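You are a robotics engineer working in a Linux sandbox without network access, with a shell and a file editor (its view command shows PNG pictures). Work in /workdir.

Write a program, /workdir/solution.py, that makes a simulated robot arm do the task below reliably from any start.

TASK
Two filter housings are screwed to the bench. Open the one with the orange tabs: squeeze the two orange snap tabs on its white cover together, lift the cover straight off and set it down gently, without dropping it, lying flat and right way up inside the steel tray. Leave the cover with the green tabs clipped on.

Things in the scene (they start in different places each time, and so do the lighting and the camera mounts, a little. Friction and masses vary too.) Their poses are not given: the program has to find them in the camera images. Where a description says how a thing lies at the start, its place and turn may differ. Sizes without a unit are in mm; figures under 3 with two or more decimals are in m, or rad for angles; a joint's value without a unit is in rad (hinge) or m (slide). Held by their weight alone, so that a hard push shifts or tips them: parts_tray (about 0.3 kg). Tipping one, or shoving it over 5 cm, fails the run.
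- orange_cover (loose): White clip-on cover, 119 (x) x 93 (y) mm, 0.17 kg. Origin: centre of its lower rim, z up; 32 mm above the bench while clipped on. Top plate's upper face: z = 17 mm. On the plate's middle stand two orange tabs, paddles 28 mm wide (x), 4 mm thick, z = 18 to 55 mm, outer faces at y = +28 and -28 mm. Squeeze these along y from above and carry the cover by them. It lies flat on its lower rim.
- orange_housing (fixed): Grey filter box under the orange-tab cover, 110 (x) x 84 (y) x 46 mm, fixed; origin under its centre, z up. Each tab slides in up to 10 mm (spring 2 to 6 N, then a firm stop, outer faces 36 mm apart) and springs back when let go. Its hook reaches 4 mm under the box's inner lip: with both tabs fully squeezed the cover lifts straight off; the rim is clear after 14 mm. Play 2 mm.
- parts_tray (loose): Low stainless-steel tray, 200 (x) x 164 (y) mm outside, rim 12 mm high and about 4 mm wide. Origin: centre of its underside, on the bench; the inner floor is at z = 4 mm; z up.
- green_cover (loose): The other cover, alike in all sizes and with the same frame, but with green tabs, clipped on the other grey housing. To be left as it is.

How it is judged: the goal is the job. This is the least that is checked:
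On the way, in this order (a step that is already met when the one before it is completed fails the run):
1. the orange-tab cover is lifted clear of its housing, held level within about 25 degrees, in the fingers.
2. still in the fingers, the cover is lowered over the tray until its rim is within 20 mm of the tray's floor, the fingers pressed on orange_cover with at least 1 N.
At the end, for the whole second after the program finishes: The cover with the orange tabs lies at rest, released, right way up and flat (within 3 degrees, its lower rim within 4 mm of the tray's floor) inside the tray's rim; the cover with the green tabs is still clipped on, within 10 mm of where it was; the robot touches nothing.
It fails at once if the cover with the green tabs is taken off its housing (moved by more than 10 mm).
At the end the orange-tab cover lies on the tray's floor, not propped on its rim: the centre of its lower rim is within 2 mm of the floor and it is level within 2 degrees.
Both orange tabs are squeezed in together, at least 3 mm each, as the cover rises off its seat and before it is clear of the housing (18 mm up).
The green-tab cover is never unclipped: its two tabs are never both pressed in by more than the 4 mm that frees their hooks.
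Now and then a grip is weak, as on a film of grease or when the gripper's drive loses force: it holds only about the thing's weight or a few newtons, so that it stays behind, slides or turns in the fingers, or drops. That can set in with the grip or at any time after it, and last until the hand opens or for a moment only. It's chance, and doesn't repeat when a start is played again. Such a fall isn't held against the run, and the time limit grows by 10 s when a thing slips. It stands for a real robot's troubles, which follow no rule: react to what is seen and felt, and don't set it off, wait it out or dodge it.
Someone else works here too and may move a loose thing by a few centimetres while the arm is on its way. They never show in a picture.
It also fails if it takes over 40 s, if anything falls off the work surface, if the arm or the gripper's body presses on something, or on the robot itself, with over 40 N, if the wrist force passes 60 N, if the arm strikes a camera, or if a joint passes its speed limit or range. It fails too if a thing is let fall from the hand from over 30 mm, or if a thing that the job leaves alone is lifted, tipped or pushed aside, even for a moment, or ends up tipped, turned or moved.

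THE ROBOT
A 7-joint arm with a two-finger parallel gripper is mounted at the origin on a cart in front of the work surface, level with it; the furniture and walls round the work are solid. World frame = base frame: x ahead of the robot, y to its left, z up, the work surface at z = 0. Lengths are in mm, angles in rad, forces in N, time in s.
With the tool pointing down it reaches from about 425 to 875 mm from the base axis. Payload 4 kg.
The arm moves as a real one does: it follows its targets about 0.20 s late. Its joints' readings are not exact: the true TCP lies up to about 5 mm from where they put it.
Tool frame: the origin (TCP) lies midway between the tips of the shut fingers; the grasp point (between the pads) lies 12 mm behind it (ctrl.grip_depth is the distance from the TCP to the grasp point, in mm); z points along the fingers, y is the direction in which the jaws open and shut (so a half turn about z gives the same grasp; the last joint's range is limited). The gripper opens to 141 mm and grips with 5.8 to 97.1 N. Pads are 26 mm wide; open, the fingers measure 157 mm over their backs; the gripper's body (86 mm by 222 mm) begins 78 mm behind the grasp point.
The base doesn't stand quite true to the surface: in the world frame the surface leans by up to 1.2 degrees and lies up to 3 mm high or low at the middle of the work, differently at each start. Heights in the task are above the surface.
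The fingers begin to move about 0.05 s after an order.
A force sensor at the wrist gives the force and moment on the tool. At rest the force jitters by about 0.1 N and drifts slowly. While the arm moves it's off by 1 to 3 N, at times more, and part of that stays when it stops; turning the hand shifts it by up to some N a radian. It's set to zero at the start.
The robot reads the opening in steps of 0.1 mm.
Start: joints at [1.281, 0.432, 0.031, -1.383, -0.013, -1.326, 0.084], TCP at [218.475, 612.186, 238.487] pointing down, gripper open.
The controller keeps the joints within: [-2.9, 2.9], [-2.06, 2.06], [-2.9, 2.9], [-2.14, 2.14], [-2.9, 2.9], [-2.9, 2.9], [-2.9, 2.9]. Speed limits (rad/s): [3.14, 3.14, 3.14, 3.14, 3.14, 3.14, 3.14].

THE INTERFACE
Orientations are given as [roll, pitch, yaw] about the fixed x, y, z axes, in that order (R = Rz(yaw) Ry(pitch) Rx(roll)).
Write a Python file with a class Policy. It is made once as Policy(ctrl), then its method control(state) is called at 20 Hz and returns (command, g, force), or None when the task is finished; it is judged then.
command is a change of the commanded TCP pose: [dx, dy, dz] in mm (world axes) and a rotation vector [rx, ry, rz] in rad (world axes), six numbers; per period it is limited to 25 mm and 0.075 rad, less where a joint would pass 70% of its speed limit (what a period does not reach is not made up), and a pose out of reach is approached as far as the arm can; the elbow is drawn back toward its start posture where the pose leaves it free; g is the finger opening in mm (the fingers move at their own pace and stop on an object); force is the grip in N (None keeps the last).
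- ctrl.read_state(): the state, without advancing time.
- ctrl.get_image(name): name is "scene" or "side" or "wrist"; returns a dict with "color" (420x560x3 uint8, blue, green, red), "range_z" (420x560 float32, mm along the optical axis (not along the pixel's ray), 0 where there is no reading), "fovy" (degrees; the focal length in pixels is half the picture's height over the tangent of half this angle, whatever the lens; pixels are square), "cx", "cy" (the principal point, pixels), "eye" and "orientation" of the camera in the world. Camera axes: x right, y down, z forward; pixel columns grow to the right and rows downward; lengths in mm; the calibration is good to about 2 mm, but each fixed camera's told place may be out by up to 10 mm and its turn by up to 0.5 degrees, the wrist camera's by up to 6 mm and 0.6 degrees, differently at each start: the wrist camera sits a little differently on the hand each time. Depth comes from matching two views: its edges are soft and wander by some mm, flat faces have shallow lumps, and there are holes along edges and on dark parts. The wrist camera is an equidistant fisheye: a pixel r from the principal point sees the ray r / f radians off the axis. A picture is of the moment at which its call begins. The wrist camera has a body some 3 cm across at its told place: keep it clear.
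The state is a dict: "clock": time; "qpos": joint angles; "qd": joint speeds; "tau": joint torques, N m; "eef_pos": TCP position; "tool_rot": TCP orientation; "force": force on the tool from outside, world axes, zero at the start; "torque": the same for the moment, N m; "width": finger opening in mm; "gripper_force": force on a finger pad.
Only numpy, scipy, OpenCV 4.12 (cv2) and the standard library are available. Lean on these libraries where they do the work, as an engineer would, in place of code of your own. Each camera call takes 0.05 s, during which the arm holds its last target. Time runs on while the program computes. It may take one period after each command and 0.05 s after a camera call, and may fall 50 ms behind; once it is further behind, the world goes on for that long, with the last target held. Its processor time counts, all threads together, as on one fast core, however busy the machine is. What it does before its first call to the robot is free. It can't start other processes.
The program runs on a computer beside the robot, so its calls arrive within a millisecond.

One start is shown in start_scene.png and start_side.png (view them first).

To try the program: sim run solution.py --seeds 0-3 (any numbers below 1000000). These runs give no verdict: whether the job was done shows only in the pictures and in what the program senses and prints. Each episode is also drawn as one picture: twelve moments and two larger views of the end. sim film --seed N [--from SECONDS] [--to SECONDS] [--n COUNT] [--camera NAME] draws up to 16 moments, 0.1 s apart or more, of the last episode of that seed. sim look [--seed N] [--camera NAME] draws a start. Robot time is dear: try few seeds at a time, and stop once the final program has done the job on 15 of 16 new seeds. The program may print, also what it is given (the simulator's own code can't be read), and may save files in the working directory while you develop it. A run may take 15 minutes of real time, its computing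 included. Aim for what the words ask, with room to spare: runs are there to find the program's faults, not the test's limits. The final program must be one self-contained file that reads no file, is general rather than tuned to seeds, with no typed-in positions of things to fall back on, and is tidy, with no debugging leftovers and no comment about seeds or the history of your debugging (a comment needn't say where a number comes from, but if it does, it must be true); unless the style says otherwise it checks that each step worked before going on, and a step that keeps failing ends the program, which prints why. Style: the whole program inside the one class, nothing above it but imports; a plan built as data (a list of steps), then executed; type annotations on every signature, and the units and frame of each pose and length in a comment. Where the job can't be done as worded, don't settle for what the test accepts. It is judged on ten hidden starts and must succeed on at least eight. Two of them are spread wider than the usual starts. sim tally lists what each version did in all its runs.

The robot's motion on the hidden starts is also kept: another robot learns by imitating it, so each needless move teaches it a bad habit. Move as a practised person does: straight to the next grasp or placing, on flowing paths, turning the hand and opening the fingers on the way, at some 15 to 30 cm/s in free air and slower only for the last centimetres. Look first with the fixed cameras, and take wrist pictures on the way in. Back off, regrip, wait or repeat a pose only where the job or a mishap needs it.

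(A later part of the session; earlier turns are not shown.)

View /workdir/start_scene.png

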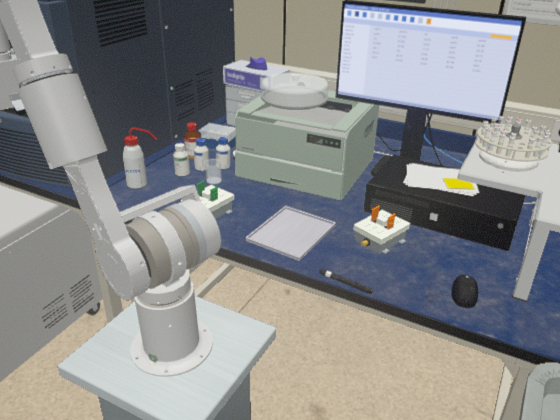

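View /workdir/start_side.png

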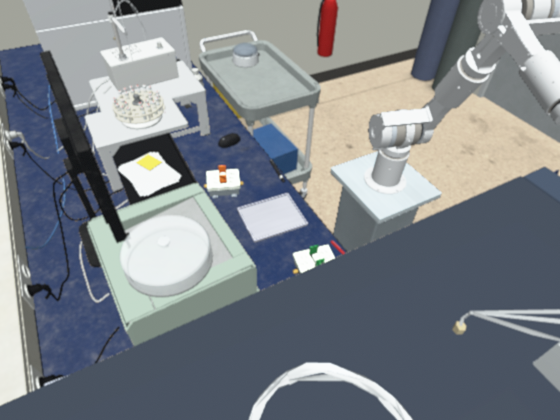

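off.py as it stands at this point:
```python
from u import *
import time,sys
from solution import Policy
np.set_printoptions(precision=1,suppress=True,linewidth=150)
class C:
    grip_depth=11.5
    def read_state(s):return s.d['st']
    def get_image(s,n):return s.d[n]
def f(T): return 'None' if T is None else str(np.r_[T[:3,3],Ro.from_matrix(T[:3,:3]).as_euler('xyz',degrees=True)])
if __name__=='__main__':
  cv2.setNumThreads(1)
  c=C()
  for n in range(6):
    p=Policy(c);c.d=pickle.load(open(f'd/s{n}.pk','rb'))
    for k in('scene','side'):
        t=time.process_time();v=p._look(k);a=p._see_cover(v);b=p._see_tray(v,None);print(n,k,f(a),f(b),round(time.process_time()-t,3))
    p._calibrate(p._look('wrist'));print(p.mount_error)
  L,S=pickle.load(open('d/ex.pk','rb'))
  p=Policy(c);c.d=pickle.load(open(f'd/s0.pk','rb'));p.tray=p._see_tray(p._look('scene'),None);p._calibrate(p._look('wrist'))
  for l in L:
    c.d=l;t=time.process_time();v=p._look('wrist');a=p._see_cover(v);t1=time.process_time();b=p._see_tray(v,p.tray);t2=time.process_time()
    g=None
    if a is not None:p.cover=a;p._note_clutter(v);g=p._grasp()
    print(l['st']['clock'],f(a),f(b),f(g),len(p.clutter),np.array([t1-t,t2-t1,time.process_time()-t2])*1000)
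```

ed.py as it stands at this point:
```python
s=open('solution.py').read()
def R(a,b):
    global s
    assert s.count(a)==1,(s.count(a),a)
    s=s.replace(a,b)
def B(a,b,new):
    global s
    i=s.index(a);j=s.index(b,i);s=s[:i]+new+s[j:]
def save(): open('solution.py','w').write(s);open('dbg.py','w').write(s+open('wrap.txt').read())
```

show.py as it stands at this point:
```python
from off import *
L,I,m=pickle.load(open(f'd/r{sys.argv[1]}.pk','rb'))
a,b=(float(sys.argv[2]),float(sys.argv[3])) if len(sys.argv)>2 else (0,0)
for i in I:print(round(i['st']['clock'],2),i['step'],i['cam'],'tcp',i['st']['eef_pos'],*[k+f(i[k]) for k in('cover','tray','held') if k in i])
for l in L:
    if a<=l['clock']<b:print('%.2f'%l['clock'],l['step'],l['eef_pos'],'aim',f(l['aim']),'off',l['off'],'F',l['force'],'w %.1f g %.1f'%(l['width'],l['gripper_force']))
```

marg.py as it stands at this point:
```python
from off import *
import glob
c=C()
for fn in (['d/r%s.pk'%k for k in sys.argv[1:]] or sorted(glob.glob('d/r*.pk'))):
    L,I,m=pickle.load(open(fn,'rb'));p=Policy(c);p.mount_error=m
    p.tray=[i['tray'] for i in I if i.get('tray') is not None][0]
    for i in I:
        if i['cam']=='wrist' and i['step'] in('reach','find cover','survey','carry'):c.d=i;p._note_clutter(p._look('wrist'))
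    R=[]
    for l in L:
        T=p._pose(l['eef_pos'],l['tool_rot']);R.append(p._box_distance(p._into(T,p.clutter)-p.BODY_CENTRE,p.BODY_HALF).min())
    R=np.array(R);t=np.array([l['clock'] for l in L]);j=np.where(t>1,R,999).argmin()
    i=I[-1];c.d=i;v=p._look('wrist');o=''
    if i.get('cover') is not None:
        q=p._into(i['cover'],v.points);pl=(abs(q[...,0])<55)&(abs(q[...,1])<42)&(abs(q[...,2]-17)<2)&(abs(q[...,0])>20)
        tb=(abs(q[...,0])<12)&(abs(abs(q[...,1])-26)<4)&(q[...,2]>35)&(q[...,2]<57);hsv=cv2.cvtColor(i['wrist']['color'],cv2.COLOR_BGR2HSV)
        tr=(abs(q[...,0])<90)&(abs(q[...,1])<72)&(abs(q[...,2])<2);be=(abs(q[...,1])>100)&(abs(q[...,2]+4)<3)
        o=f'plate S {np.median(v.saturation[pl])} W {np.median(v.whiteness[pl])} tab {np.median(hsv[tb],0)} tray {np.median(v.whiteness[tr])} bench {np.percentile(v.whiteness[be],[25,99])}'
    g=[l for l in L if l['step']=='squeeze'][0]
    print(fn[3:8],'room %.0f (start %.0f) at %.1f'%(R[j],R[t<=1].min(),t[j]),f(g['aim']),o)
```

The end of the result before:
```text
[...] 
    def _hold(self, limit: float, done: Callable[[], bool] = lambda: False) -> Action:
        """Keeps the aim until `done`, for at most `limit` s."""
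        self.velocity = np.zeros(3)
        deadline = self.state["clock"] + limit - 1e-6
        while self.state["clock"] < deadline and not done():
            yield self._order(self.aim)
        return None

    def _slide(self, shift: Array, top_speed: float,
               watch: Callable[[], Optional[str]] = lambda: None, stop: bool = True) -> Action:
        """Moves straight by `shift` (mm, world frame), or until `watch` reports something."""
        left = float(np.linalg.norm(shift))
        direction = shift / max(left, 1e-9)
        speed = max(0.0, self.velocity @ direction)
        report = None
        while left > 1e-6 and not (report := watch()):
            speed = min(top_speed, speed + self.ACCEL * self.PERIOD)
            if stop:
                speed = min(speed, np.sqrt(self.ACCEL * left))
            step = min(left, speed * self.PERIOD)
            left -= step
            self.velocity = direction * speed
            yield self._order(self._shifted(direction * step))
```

```bash
cd /workdir; cat > k.py <<'E'
from off import *
import glob
from scipy.optimize import least_squares
X=[l for fn in glob.glob('d/r*.pk') for l in pickle.load(open(fn,'rb'))[0][::5]]
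P=np.array([l['eef_pos'] for l in X]);Z=Ro.from_euler('xyz',[l['tool_rot'] for l in X]).as_matrix()[:,:,2];Q=np.array([l['qpos'] for l in X])
r=least_squares(lambda p:np.linalg.norm(P-p[0]*Z-[0,0,p[1]],axis=1)-np.sqrt(p[2]+p[3]*np.cos(Q[:,3])),[420,317,430000,430000],x_scale=[1,1,1e3,1e3])
print(r.x,r.fun.std(),'dmin',np.sqrt(r.x[2]+r.x[3]*np.cos(2.14)));print(Q.min(0).round(2).tolist(),Q.max(0).round(2).tolist())
d=np.sqrt(r.x[2]+r.x[3]*np.cos(2.14))
for z in(0,30,60,100,200):print(z,np.sqrt(d*d-(z+r.x[0]-r.x[1])**2))
E
python3 k.py
```

```text
[   414.8    293.  449526.4 461282.8] 7.418358156666766 dmin 448.2329709335997
[-0.27, 0.08, -0.55, -2.11, -0.5, -1.33, -1.56] [1.44, 0.65, 0.03, -1.38, 0.23, -0.54, 1.92]
0 431.3780416972797
30 421.7598190214799
60 409.72634162753445
100 389.53149012638903
200 312.061770714694
```

```bash
cd /workdir; python3 - <<'E'
from ed import *
R("    PAD_FRONT_X","    WRIST_Z = -420.0  # the wrist joint\n    PAD_FRONT_X")
R("# mm from the base axis that paths stay outside","# mm from the base axis; nearer in, the elbow reaches its limit")
R('''        def target() -> np.ndarray:
            return self._place() @ self._pose([0, 0, 3.0]) @ np.linalg.inv(self.held)
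''','''        hand = np.linalg.inv(self.held)  # TCP pose in the cover's frame
        turn = 0.0  # rad, of the cover in the tray's frame

        def target() -> np.ndarray:
            nonlocal turn
            middle = self._tray_middle()
            if not turn:
                # A hand that leans toward the base may reach a near tray only crosswise.
                quarter = np.copysign(np.pi / 2, self.cover[:3, 0] @ middle[:3, 1])
                crosswise = middle @ self._pose([0, 0, 0], [0, 0, quarter])
                if self._cramped(middle @ hand) > self._cramped(crosswise @ hand) + 15.0:
                    turn = quarter
            outward = min(self._cramped(middle @ self._pose([0, 0, 0], [0, 0, turn]) @ hand), 18.0)  # mm
            return middle @ self._pose([outward, 0, 3.0], [0, 0, turn]) @ np.linalg.inv(self.held)
''')
R('''"""The cover's pose when it lies in the middle of the tray, x pointing away from the robot."""''','''"""The tray's pose, with x pointing away from the robot."""''')
R("def _place(self)","def _tray_middle(self)")
R("+ [self._place()]","+ [self._tray_middle()]")
R('''    def _facing(''','''    def _cramped(self, tool: Array) -> float:
        """How much (mm) too near the base axis the wrist is at this TCP pose; 0 if it has room."""
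        return max(0.0, self.INNER_RADIUS - float(np.linalg.norm((tool @ [0, 0, self.WRIST_Z, 1])[:2])))

    def _facing(''')
R('''less a price for leaning."""''','''less the costs of leaning."""''')
R("- 20.0 * abs(lean)\n","- 20.0 * abs(lean) - self._cramped(self.cover @ hand(lean))\n")
R('''            if self._spot_cover(self._look("wrist")):
                tip''','''            if self._tracking_error() > 6.0 and np.abs(self.state["qd"]).max() < 0.03:
                self.aim = self._tool()  # the controller has dropped what the arm could not reach
            if self._spot_cover(self._look("wrist")):
                tip''')
R('''            yield self._order(self._shifted(self.UP * np.clip(self.state["eef_pos"][2] - self.aim[2, 3], 0, 24)))
''','''            pending = np.clip(self.state["eef_pos"][2] - self.aim[2, 3], 0.0, 24.0)  # mm
            yield self._order(self._shifted(self.UP * pending))
''')
R('''            aim[:3, :3] = Rotation.from_rotvec(self._capped(turn * share, 0.074)).as_matrix() @ self.aim[:3, :3]
''','''            nudge = Rotation.from_rotvec(self._capped(turn * share, 0.074))
            aim[:3, :3] = nudge.as_matrix() @ self.aim[:3, :3]
''')
R('''        best = np.minimum(np.abs(misfit(centres[:, None, None], yaws[:, None, None])), 12).sum(axis=1).argmin()
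''','''        costs = np.minimum(np.abs(misfit(centres[:, None, None], yaws[:, None, None])), 12.0)
        best = costs.sum(axis=1).argmin()
''')
save()
E
cat dbg.py - > fl.py <<'E'

P2=Policy
class Policy(P2):
    def _grasp(s):
        return s.cover@s._pose([0,0,s.PINCH_Z],[np.pi,-.26,0])@s._pose([0,0,11.5])
E
sim run fl.py --seeds 4-4 | cut -c1-500; python3 show.py 57447 4 12 | cut -c1-150 | awk '/tcp/ || NR%5==0'
```

```text
seed 4: ran (9.38 s, 0.08 s of it while the program computed)
  peaks (forces smoothed over 0.04 s; joint_speed as a share of its limit): {'wrist_N': 11.35, 'joint_speed': 0.19}
  printed:
    Done: the orange-tab cover lies in the tray.
    log 57447 mount [1.8, 1.0, 0.0] [(0.0, 'survey'), (0.1, 'find cover'), (0.1, 'reach'), (3.6, 'squeeze'), (4.05, 'lift'), (4.65, 'carry'), (6.45, 'set down'), (6.95, 'release'), (7.95, 'inspect')]
seed 4 drawn, picture: /workdir/pics/film_25_4.png
1 run
0.0 survey scene tcp [214.5 613.4 238.3] cover[563.9 189.9  29.6   0.    0.  -43.9] tray[468.8   6.9   4.7  -0.4   0.8  -5.3]
0.05 survey wrist tcp [214.2 613.5 238.3]
0.75 reach wrist tcp [255.2 538.  239.8] cover[568.  193.5  26.2  -1.7   0.4 -42.2]
1.1 reach wrist tcp [306.  470.6 236.2] cover[566.8 191.9  25.5  -1.2   0.6 -42.5]
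1.45 reach wrist tcp [361.7 406.4 222.5] cover[566.7 190.9  25.5  -1.5   0.5 -42.6]
1.8 reach wrist tcp [418.5 345.6 203. ] cover[566.5 190.1  25.5  -1.3   0.7 -42.3]
2.15 reach wrist tcp [476.  286.2 176.2] cover[566.5 189.3  25.6  -1.1   0.9 -42.2]
2.5 reach wrist tcp [523.8 232.  144.9] cover[566.9 188.3  25.8  -0.9   0.9 -42.1]
2.85 reach wrist tcp [559.4 193.4 113.7] cover[566.9 187.9  26.   -0.8   0.9 -42.2]
4.6 lift wrist tcp [568.7 184.8  75.3] held[  -9.2   -0.1   27.3 -179.8  -15.1    0.1]
4.95 carry wrist tcp [563.1 170.5  96.7] tray[469.2   1.   -0.1  -0.    1.2  -5. ] held[  -9.2   -0.1   27.4 -179.8  -15.    -0.1]
5.3 carry wrist tcp [527.9 104.6  99.9] tray[468.3   2.5  -0.2   0.    1.1  -4.7] held[  -9.1   -0.1   27.3 -179.7  -15.    -0.1]
5.65 carry wrist tcp [498.4  47.4  88.6] tray[467.7   2.9  -0.1   0.1   1.   -4.9] held[  -8.9   -0.    27.2 -179.7  -15.3   -0.3]
6.0 carry wrist tcp [475.9   7.6  65. ] tray[467.1   2.9   0.1   0.1   1.   -5. ] held[  -9.1    0.    27.2 -179.9  -15.2   -0.2]
6.35 carry wrist tcp [468.2  -1.2  40.8] tray[466.9   2.6   0.2   0.1   1.   -4.9] held[  -9.     0.1   27.4 -179.7  -14.8   -0.2]
7.95 inspect wrist tcp [467.5   1.3  88.8] cover[467.3   3.    0.5   1.    0.   85.5] tray[466.9   2.8   0.2   0.1   0.9  -4.7]
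4.15 lift [569.9 186.1  54.9] aim [569.9 185.9  63.4 179.2 -14.  -41.9] off [-0.  -0.2  8.5] F [ 1.1  2.6 -0.1] w 34.9 g 20.0
4.40 lift [568.  184.7  62.6] aim [570.2 185.9  78.4 179.2 -14.  -41.9] off [ 2.1  1.2 15.8] F [ 0.9  2.7 -2.7] w 34.9 g 20.0
4.70 carry [569.7 185.3  81.1] aim [563.1 172.7  96.4 179.1 -14.1 -46.6] off [ -6.5 -12.6  15.3] F [ 1.1  2.  -1.9] w 34.9 g 20.0
4.95 carry [563.1 170.5  96.7] aim [530.4 113.5 100.4 178.9 -14.5 -61.2] off [-32.7 -57.    3.6] F [ 0.4  3.4 -1.4] w 34.9 g 20.0
5.25 carry [533.5 114.8 100.9] aim [506.1  67.3  92.9 178.8 -14.6 -73.6] off [-27.4 -47.5  -8. ] F [ 1.8  1.8 -2.6] w 34.9 g 20.0
5.55 carry [506.9  62.5  92.4] aim [483.5  25.7  77.9 178.8 -14.8 -85.2] off [-23.4 -36.8 -14.6] F [ 0.9  2.  -2.1] w 34.9 g 20.0
5.85 carry [485.3  22.   77.2] aim [469.7   2.4  56.8 178.8 -14.9 -93.2] off [-15.6 -19.6 -20.4] F [ 0.5  1.3 -2.4] w 34.9 g 20.0
6.15 carry [470.7   1.8  53.5] aim [467.5  -0.1  37.4 178.8 -14.9 -94.5] off [ -3.2  -2.  -16.1] F [ 1.5  1.7 -2.3] w 34.9 g 20.0
6.45 set down [467.8  -0.7  36.6] aim [467.4  -0.1  31.3 178.8 -14.9 -94.6] off [-0.4  0.6 -5.3] F [ 1.5  1.6 -2.7] w 34.9 g 20.0
6.70 set down [467.6   0.   31.4] aim [467.4  -0.1  27.8 178.8 -14.9 -94.6] off [-0.2 -0.2 -3.6] F [ 1.7  1.5 -2.1] w 34.9 g 20.0
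6.95 release [467.5   0.4  28.9] aim [467.4  -0.1  28.5 178.8 -14.9 -94.6] off [-0.  -0.6 -0.4] F [ 2.1  1.8 11.7] w 35.1 g 20.0
7.20 release [467.8   0.6  28.1] aim [467.4  -0.1  30.  178.8 -14.9 -94.6] off [-0.4 -0.7  1.9] F [0.7 1.8 1. ] w 57.4 g 0.0
7.45 release [465.3   0.2  30.9] aim [467.4  -0.1  59.  178.8 -14.9 -94.6] off [ 2.1 -0.4 28.1] F [ 1.6  1.6 -1.1] w 81.5 g 0.0
7.70 release [466.6  -0.3  60.6] aim [467.4  -0.1  89.5 178.8 -14.9 -94.6] off [ 0.9  0.2 28.9] F [2.4 1.9 0.1] w 82.0 g 0.0
7.95 inspect [467.5   1.3  88.8] aim [467.4  -0.1  98.5 178.8 -14.9 -94.6] off [-0.  -1.4  9.7] F [1.4 2.6 0.1] w 82.0 g 0.0
```

```bash
cd /workdir; md5sum solution.py; sim run solution.py --seeds 100-107 | cut -c1-330
```

```text
6b060f83d0c547fac64cb424d950ccbf  solution.py
seed 100: ran (9.55 s, 0.05 s of it while the program computed)
  peaks (forces smoothed over 0.04 s; joint_speed as a share of its limit): {'wrist_N': 11.53, 'joint_speed': 0.39}
  printed:
    Done: the orange-tab cover lies in the tray.
seed 101: ran (10.81 s, 0.06 s of it while the program computed)
  peaks (forces smoothed over 0.04 s; joint_speed as a share of its limit): {'wrist_N': 12.81, 'joint_speed': 0.21}
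  printed:
    Done: the orange-tab cover lies in the tray.
seed 102: ran (9.25 s)
  peaks (forces smoothed over 0.04 s; joint_speed as a share of its limit): {'wrist_N': 12.13, 'joint_speed': 0.25}; upsets: ['parts_tray was moved 26 mm at 3.0 s']
  printed:
    Done: the orange-tab cover lies in the tray.
seed 103: ran (11.5 s)
  peaks (forces smoothed over 0.04 s; joint_speed as a share of its limit): {'wrist_N': 14.27, 'joint_speed': 0.22}; upsets: ['parts_tray was moved 18 mm at 2.8 s']
  printed:
    Done: the orange-tab cover lies in the tray.
seed 104: ran (9.35 s)
  peaks (forces smoothed over 0.04 s; joint_speed as a share of its limit): {'wrist_N': 11.42, 'joint_speed': 0.24}
  printed:
    Done: the orange-tab cover lies in the tray.
seed 105: ran (8.85 s)
  peaks (forces smoothed over 0.04 s; joint_speed as a share of its limit): {'wrist_N': 11.91, 'joint_speed': 0.17}; upsets: ['parts_tray was moved 29 mm at 4.7 s']
  printed:
    Done: the orange-tab cover lies in the tray.
seed 106: ran (10.9 s)
  peaks (forces smoothed over 0.04 s; joint_speed as a share of its limit): {'wrist_N': 8.78, 'joint_speed': 0.18}
  printed:
    Done: the orange-tab cover lies in the tray.
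seed 107: ran (9.04 s, 0.09 s of it while the program computed)
  peaks (forces smoothed over 0.04 s; joint_speed as a share of its limit): {'wrist_N': 12.05, 'joint_speed': 0.12}
  printed:
    Done: the orange-tab cover lies in the tray.
seed 100 drawn, picture: /workdir/pics/film_33_100.png
seed 101 drawn, picture: /workdir/pics/film_33_101.png
seed 102 drawn, picture: /workdir/pics/film_33_102.png
seed 103 drawn, picture: /workdir/pics/film_33_103.png
seed 104 drawn, picture: /workdir/pics/film_33_104.png
seed 105 drawn, picture: /workdir/pics/film_33_105.png
seed 106 drawn, picture: /workdir/pics/film_33_106.png
seed 107 drawn, picture: /workdir/pics/film_33_107.png
8 run
```

```bash
cd /workdir; sim run solution.py --seeds 108-115 | cut -c1-330; python3 -c "
import cv2,numpy as np,glob
im=[cv2.imread(glob.glob(f'pics/film_*_{s}.png')[0]) for s in range(100,116)]
im=[cv2.resize(np.hstack([i[740:990,:600],i[800:1050,750:1000]]),None,fx=.75,fy=.75,interpolation=cv2.INTER_AREA) for i in im];im+=[im[0]*0]*2
cv2.imwrite('pics/m.png',np.vstack([np.hstack(im[i:i+3]) for i in range(0,18,3)]))"
```

View /workdir/pics/m.png

```text
seed 108: ran (9.05 s)
  peaks (forces smoothed over 0.04 s; joint_speed as a share of its limit): {'wrist_N': 11.03, 'joint_speed': 0.21}; upsets: ['parts_tray was moved 27 mm at 4.6 s']
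  printed:
    Done: the orange-tab cover lies in the tray.
seed 109: ran (10.55 s)
  peaks (forces smoothed over 0.04 s; joint_speed as a share of its limit): {'wrist_N': 11.42, 'joint_speed': 0.19}
  printed:
    Done: the orange-tab cover lies in the tray.
seed 110: ran (11.2 s)
  peaks (forces smoothed over 0.04 s; joint_speed as a share of its limit): {'wrist_N': 10.11, 'joint_speed': 0.18}
  printed:
    Done: the orange-tab cover lies in the tray.
seed 111: ran (9.2 s)
  peaks (forces smoothed over 0.04 s; joint_speed as a share of its limit): {'wrist_N': 14.21, 'joint_speed': 0.12}
  printed:
    Done: the orange-tab cover lies in the tray.
seed 112: ran (9.3 s, 0.05 s of it while the program computed)
  peaks (forces smoothed over 0.04 s; joint_speed as a share of its limit): {'wrist_N': 9.45, 'joint_speed': 0.33}
  printed:
    Done: the orange-tab cover lies in the tray.
seed 113: ran (9.3 s)
  peaks (forces smoothed over 0.04 s; joint_speed as a share of its limit): {'wrist_N': 14.0, 'joint_speed': 0.15}
  printed:
    Done: the orange-tab cover lies in the tray.
seed 114: ran (11.55 s)
  peaks (forces smoothed over 0.04 s; joint_speed as a share of its limit): {'wrist_N': 14.13, 'joint_speed': 0.18}
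  printed:
    Done: the orange-tab cover lies in the tray.
seed 115: ran (11.6 s)
  peaks (forces smoothed over 0.04 s; joint_speed as a share of its limit): {'wrist_N': 13.84, 'joint_speed': 0.32}
  printed:
    Done: the orange-tab cover lies in the tray.
seed 108 drawn, picture: /workdir/pics/film_41_108.png
seed 109 drawn, picture: /workdir/pics/film_41_109.png
seed 110 drawn, picture: /workdir/pics/film_41_110.png
seed 111 drawn, picture: /workdir/pics/film_41_111.png
seed 112 drawn, picture: /workdir/pics/film_41_112.png
seed 113 drawn, picture: /workdir/pics/film_41_113.png
seed 114 drawn, picture: /workdir/pics/film_41_114.png
seed 115 drawn, picture: /workdir/pics/film_41_115.png
8 run
```

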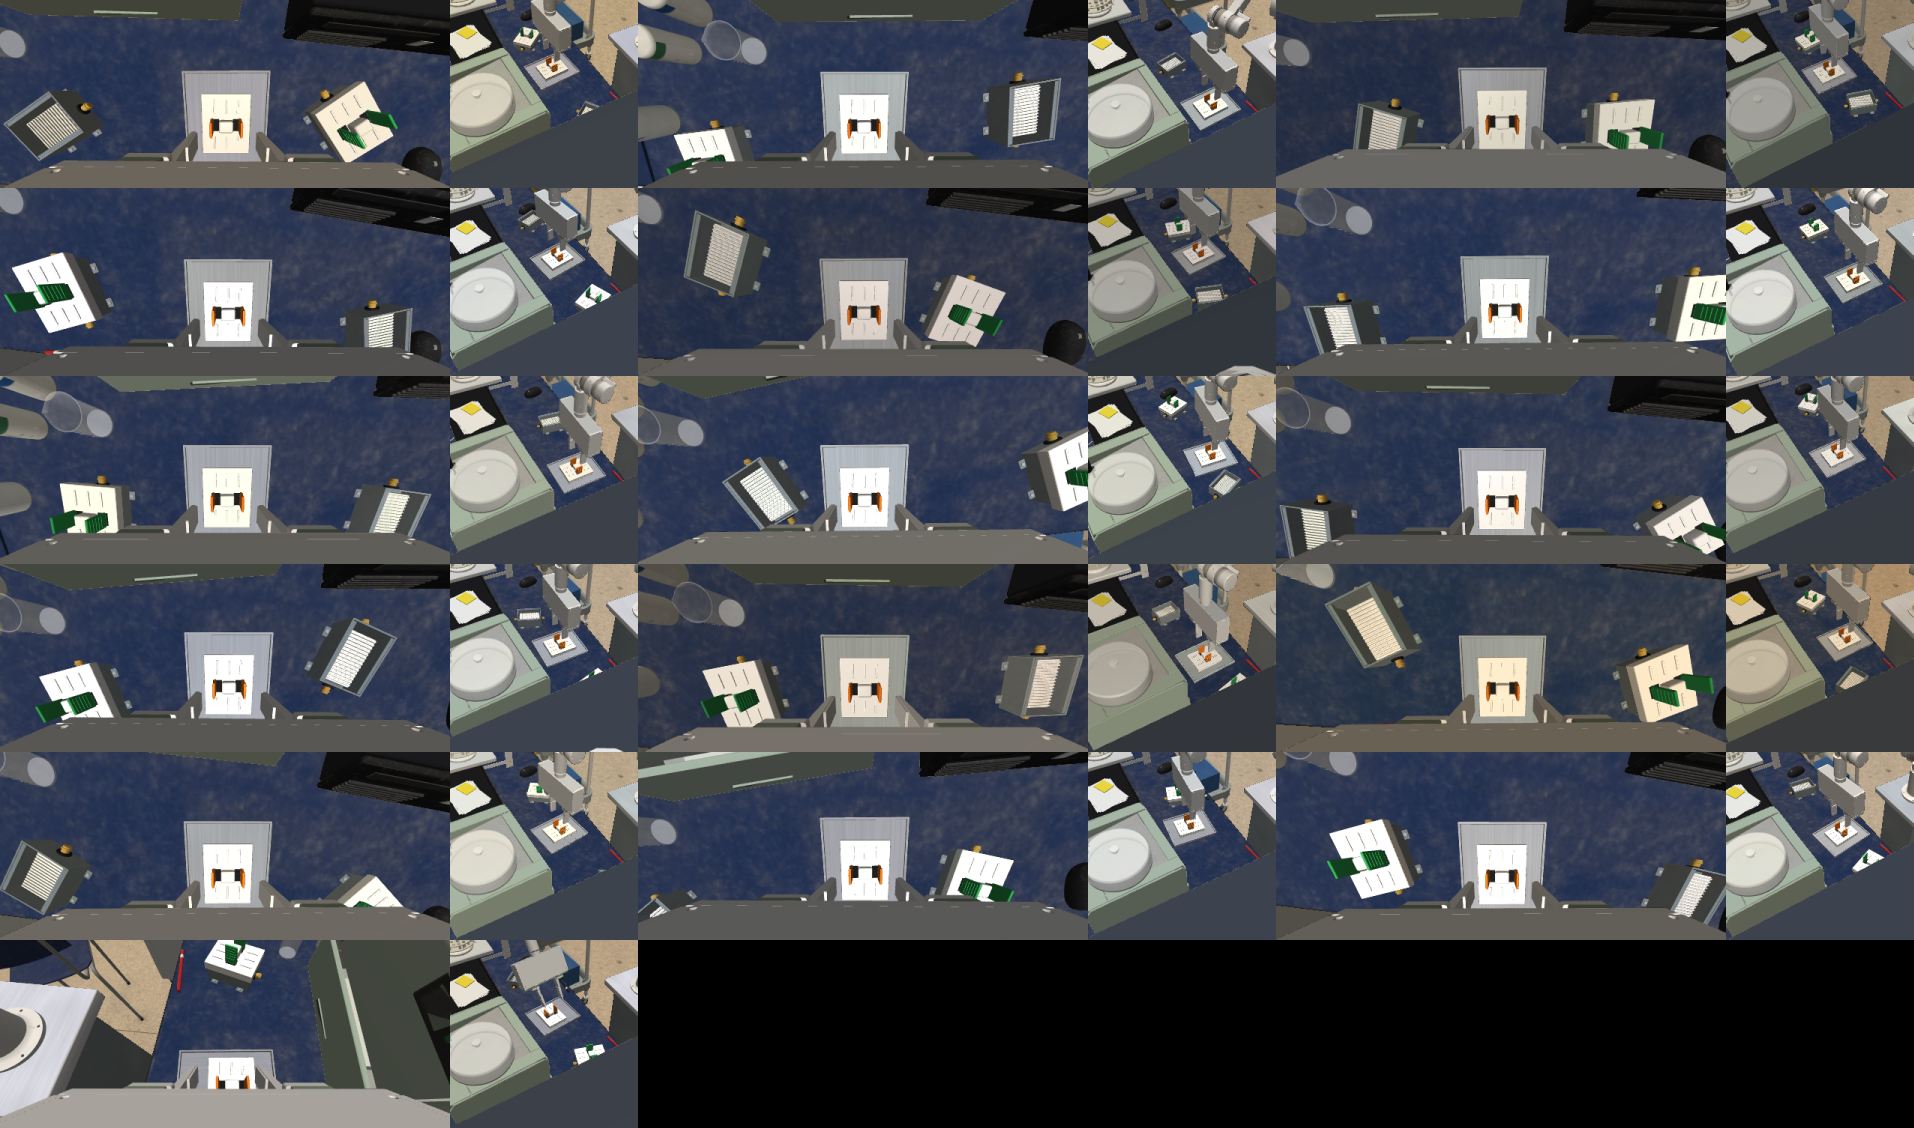

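View /workdir/pics/film_41_115.png

```bash
cd /workdir; sim tally | cut -c1-220; sed -n '/def _travel/,/def _tool/p' solution.py
```

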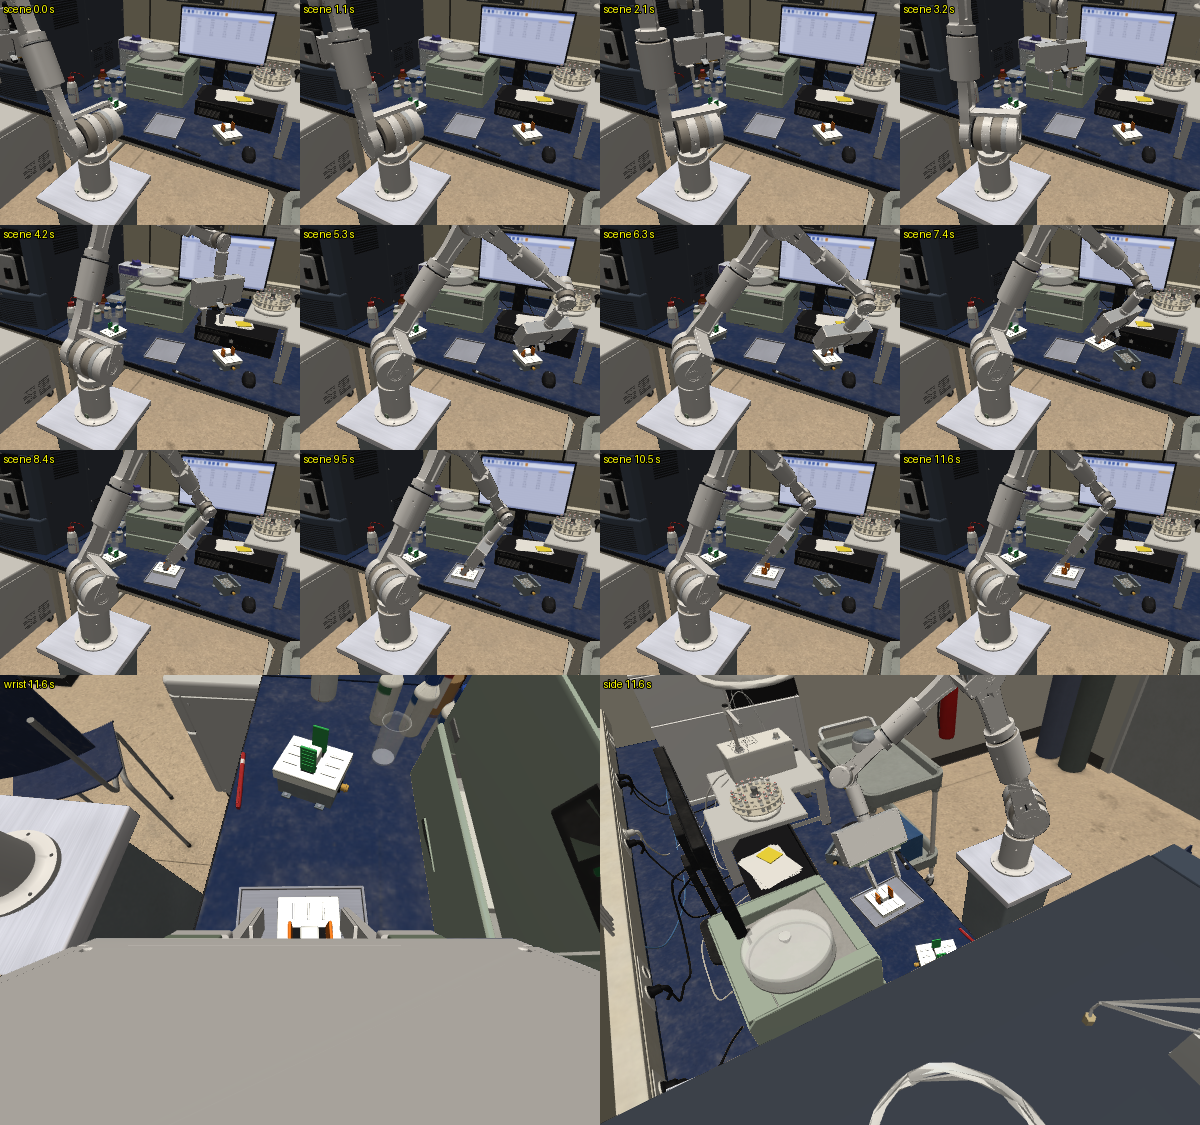

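```text
versions 1-1: 6 runs
version 2, ex.py: 1 runs, on seeds 0; peak wrist force 3 N, highest fall 0 mm, largest shift of a thing to be left alone 0 mm
version 3, dbg.py: 1 runs, on seeds 0; peak wrist force 17 N, highest fall 0 mm, largest shift of a thing to be left alone 0 mm
version 4, dbg.py: 4 runs, on seeds 1-4; peak wrist force 16 N, highest fall 0 mm, largest shift of a thing to be left alone 0 mm
version 5, dbg.py: 6 runs, on seeds 10-15; peak wrist force 15 N, highest fall 0 mm, largest shift of a thing to be left alone 0 mm
version 6, fa.py: 1 runs, on seeds 2; peak wrist force 14 N, highest fall 21 mm, largest shift of a thing to be left alone 0 mm
version 7, fb.py: 1 runs, on seeds 4; peak wrist force 11 N, highest fall 41 mm, largest shift of a thing to be left alone 0 mm
version 8, fc.py: 1 runs, on seeds 11; peak wrist force 18 N, highest fall 0 mm, largest shift of a thing to be left alone 0 mm
version 9, fa.py: 1 runs, on seeds 3; peak wrist force 7 N, highest fall 15 mm, largest shift of a thing to be left alone 0 mm
version 10, fb.py: 1 runs, on seeds 15; peak wrist force 8 N, highest fall 16 mm, largest shift of a thing to be left alone 0 mm
version 11, fc.py: 1 runs, on seeds 12; peak wrist force 10 N, highest fall 44 mm, largest shift of a thing to be left alone 0 mm
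version 12, fl.py: 1 runs, on seeds 4; peak wrist force 11 N, highest fall 0 mm, largest shift of a thing to be left alone 0 mm
version 13, solution.py as it stands: 16 runs, on seeds 100-115; peak wrist force 14 N, highest fall 0 mm, largest shift of a thing to be left alone 0 mm
    def _travel(self, goal: Callable[[], Array], watch: Callable[[], Optional[str]],
                axis: Array = UP, straight: float = 0.0, arch: float = 0.0,
                end_speed: float = 0.0) -> Action:
        """Follows one curve to the pose `goal()`, which may change on the way.

        The last `straight` mm run down `axis` (world frame), and the hand has
        finished turning before them. Ends early when `watch` reports something.
        """
        path = self._route(goal()[:3, 3], axis, straight, arch)  # points ahead, mm, world frame
        speed = float(np.linalg.norm(self.velocity))
        forces: deque[np.ndarray] = deque(maxlen=20)
        while True:
            forces.append(self.state["force"])
            if np.linalg.norm(forces[-1] - forces[0]) > self.BUMP:
                self.velocity = np.zeros(3)
                yield self._order(self._shifted(self._capped(
                    self.state["eef_pos"] - self.aim[:3, 3], 20.0)))
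                return "the hand met something"
            if report := watch():
                return report
            target = goal()
            along = self._arc_length(path)
            blend = np.clip(along / max(along[-1] - straight, min(along[-1], 15.0), 1e-6), 0, 1)
            path = path + np.outer(blend**2 * (3 - 2 * blend), target[:3, 3] - path[-1])
            along = self._arc_length(path)
            left = along[-1]

            turn = Rotation.from_matrix(target[:3, :3] @ self.aim[:3, :3].T).as_rotvec()
            turn_per_mm = np.linalg.norm(turn) / max(left - 1.5 * straight, 15.0)
            allowed = min(self.SPEED, self.TURN_RATE / max(turn_per_mm, 1e-9),
                          np.sqrt(end_speed**2 + 2 * self.BRAKE * left) - self.BRAKE * self.PERIOD)
            # A picture takes a period of its own, which the next command makes up.
            dt = np.clip(self.state["clock"] - self.ordered_at, self.PERIOD, 2 * self.PERIOD)
            speed = max(np.clip(allowed, speed - 1.5 * self.ACCEL * dt, speed + self.ACCEL * dt),
                        end_speed, 10.0)
            step = min(speed * dt, left, 24.0)
            point = np.array([np.interp(step, along, coordinate) for coordinate in path.T])
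            share = min(step / max(left - 1.5 * straight, 15.0), 0.5)
            aim = np.eye(4)
            nudge = Rotation.from_rotvec(self._capped(turn * share, 0.074))
            aim[:3, :3] = nudge.as_matrix() @ self.aim[:3, :3]
            aim[:3, 3] = point
            self.velocity = (point - path[0]) * speed / max(step, 1e-6)
            self.parked = False
            yield self._order(aim)
            if step >= left:
                return None
            path = np.vstack([point, path[along > step + 1e-6], path[-1]])

    def _route(self, end: Array, axis: Array, straight: float, arch: float) -> Array:
        """Points (mm, world frame) from the aim to `end`: a Bezier curve, then straight in."""
        start = self.aim[:3, 3]
        entry = end + axis * straight
        distance = np.linalg.norm(entry - start)
        lead = self._capped(self.velocity * 0.45, distance / 3)
        if self.parked:
            # The parked hand is close to the furniture, so it leaves drawn in toward the base.
            inward = -start * [1, 1, 0] / np.linalg.norm(start[:2])
            side = np.sign(np.cross(inward, entry - start)[2])
            lead = Rotation.from_rotvec(self.UP * side * 0.5).apply(inward) * 100.0
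        t = np.linspace(0, 1, 120)[:, None]
        curve = ((1 - t)**3 * start + 3 * (1 - t)**2 * t * (start + lead)
                 + 3 * (1 - t) * t**2 * (entry + axis * min(arch, distance / 2)) + t**3 * entry)
        # Bow it outward where it would fold the elbow too far.
        radius = np.linalg.norm(curve[:, :2], axis=1)
        nearest = radius.argmin()
        bow = max(min(self.INNER_RADIUS, radius[0], radius[-1]) - radius[nearest], 0.0)
        curve[:, :2] += np.sin(np.pi * t)**2 * bow * curve[nearest, :2] / radius[nearest]
        return np.vstack([curve, np.linspace(entry, end, 20)[1:]])

    def _tool(self) -> Array:
```

```bash
cd /workdir; sim run dbg.py --seeds 115-115 | cut -c1-330; k=$(ls -t d/r*.pk | head -1); cat > h.py <<E
from off import *
c=C();L,I,m=pickle.load(open('$k','rb'));p=Policy(c);p.mount_error=m;p.tray=I[0]['tray'];p.cover=I[0]['cover'];ims=[]
for i in I[2:]:
    if i['step']=='lift':break
    if i['cam']=='wrist':
        c.d=i;p._spot_cover(p._look('wrist'));ims.append(i['wrist']['color'])
        T=p.cover@p._pose([0,0,29.5],[np.pi,0,0]);d=p._box_distance(p._into(T,p.clutter)-p.BODY_CENTRE,p.BODY_HALF)
        print(i['st']['clock'],f(p.cover),f(p._grasp()),d.min().round(1),(d<16).sum(),p.clutter[np.argsort(d)[:4]].tolist())
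cv2.imwrite('pics/m.png',np.hstack(ims[-4:-1]))
E
python3 h.py
```

View /workdir/pics/m.png

```text
seed 115: ran (11.6 s)
  peaks (forces smoothed over 0.04 s; joint_speed as a share of its limit): {'wrist_N': 13.84, 'joint_speed': 0.32}
  printed:
    Done: the orange-tab cover lies in the tray.
    log 60738 mount [3.2, 0.6, 0.0] [(0.0, 'survey'), (0.1, 'find cover'), (0.1, 'reach'), (5.55, 'squeeze'), (6.0, 'lift'), (6.6, 'carry'), (8.75, 'set down'), (9.25, 'release'), (10.25, 'inspect')]
seed 115 drawn, picture: /workdir/pics/film_42_115.png
1 run
2.65 [ 542.8 -370.8   39.     0.     0.    44.3] [ 542.8 -370.8   68.5  180.     0.    44.3] 295.8 0 [[712.0, -60.0, 140.0], [712.0, -60.0, 120.0], [712.0, -56.0, 144.0], [712.0, -56.0, 140.0]]
3.0 [ 542.8 -370.8   39.     0.     0.    44.3] [ 542.8 -370.8   68.5  180.     0.    44.3] 292.4 0 [[712.0, -64.0, 180.0], [712.0, -64.0, 144.0], [712.0, -60.0, 164.0], [712.0, -60.0, 180.0]]
3.35 [ 542.8 -370.8   39.     0.     0.    44.3] [ 542.8 -370.8   68.5  180.     0.    44.3] 292.4 0 [[712.0, -64.0, 180.0], [712.0, -64.0, 160.0], [712.0, -64.0, 144.0], [712.0, -60.0, 164.0]]
3.7 [ 542.8 -370.8   39.     0.     0.    44.3] [ 542.8 -370.8   68.5  180.     0.    44.3] 292.4 0 [[712.0, -64.0, 180.0], [712.0, -64.0, 160.0], [712.0, -64.0, 144.0], [712.0, -60.0, 192.0]]
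4.05 [ 546.  -357.8   21.8    1.     0.2   44.4] [ 548.6 -356.    51.7 -179.   -14.8   44.2] -0.5 57 [[640.0, -392.0, 200.0], [640.0, -392.0, 196.0], [640.0, -392.0, 192.0], [640.0, -392.0, 188.0]]
4.4 [ 546.8 -358.4   22.7    0.2    0.1   44.4] [ 551.  -354.4   53.8 -179.7  -29.9   44.2] -13.9 156 [[636.0, -408.0, 200.0], [636.0, -408.0, 196.0], [636.0, -408.0, 192.0], [636.0, -404.0, 200.0]]
4.75 [ 547.8 -357.6   24.     0.4   -0.    44.1] [ 552.1 -353.8   55.  -179.5  -30.    43.9] -14.7 247 [[636.0, -408.0, 196.0], [636.0, -408.0, 200.0], [636.0, -408.0, 192.0], [636.0, -404.0, 192.0]]
5.1 [ 548.  -358.5   25.2    0.4   -0.5   44.3] [ 552.1 -354.8   56.3 -179.5  -30.5   44.1] -13.2 293 [[636.0, -408.0, 192.0], [636.0, -408.0, 196.0], [636.0, -408.0, 200.0], [636.0, -412.0, 200.0]]
```

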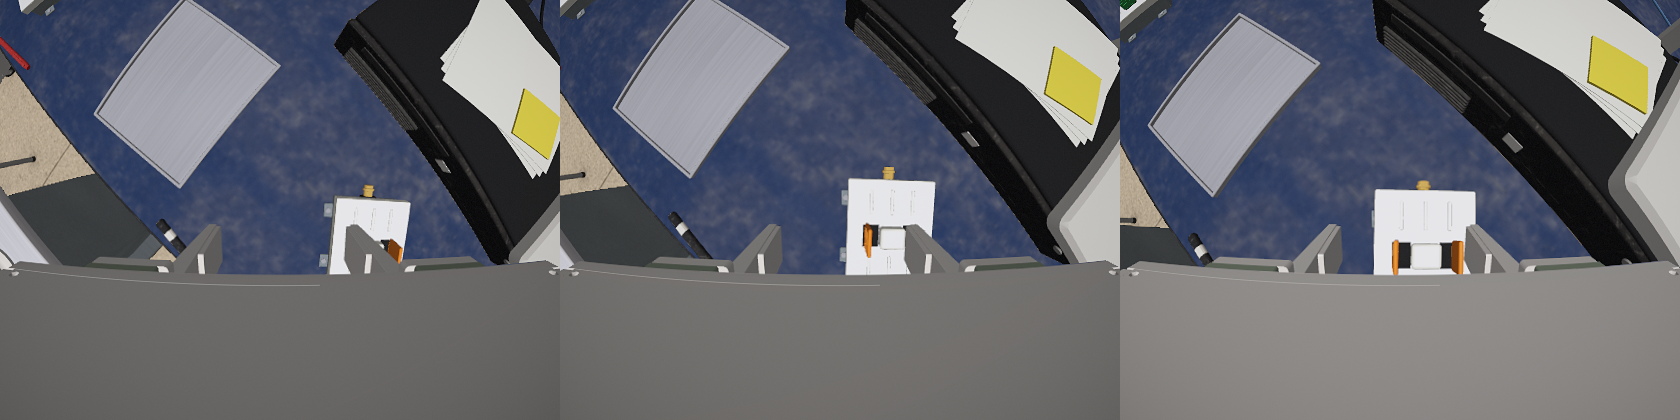

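```bash
cd /workdir; python3 marg.py 60738 | cut -c1-60; md5sum solution.py; mkdir -p dev; mv a.py b.py c.py g.py h.py k.py u.py ed.py ex.py cap.py dbg.py fa.py fb.py fc.py fl.py lag.py marg.py off.py rall.py rep.py show.py *.txt d dev/; rm -rf __pycache__; ls; grep -n -i "seed\b\|open(" solution.py
```

```text
60738 room 7 (start 24) at 7.0 [ 552.2 -354.8   56.4 -179.5 
6b060f83d0c547fac64cb424d950ccbf  solution.py
dev
pics
solution.py
start_scene.png
start_side.png
624:    def _fit_cover(self, view: View, seed: Array, prior: Optional[Array]) -> Optional[Array]:
625:        """Pose of the cover whose plate's centre is near `seed` (mm, world frame)."""
626:        distance = cv2.transform(np.square(view.points - seed.astype(np.float32)), np.ones((1, 3)))
```

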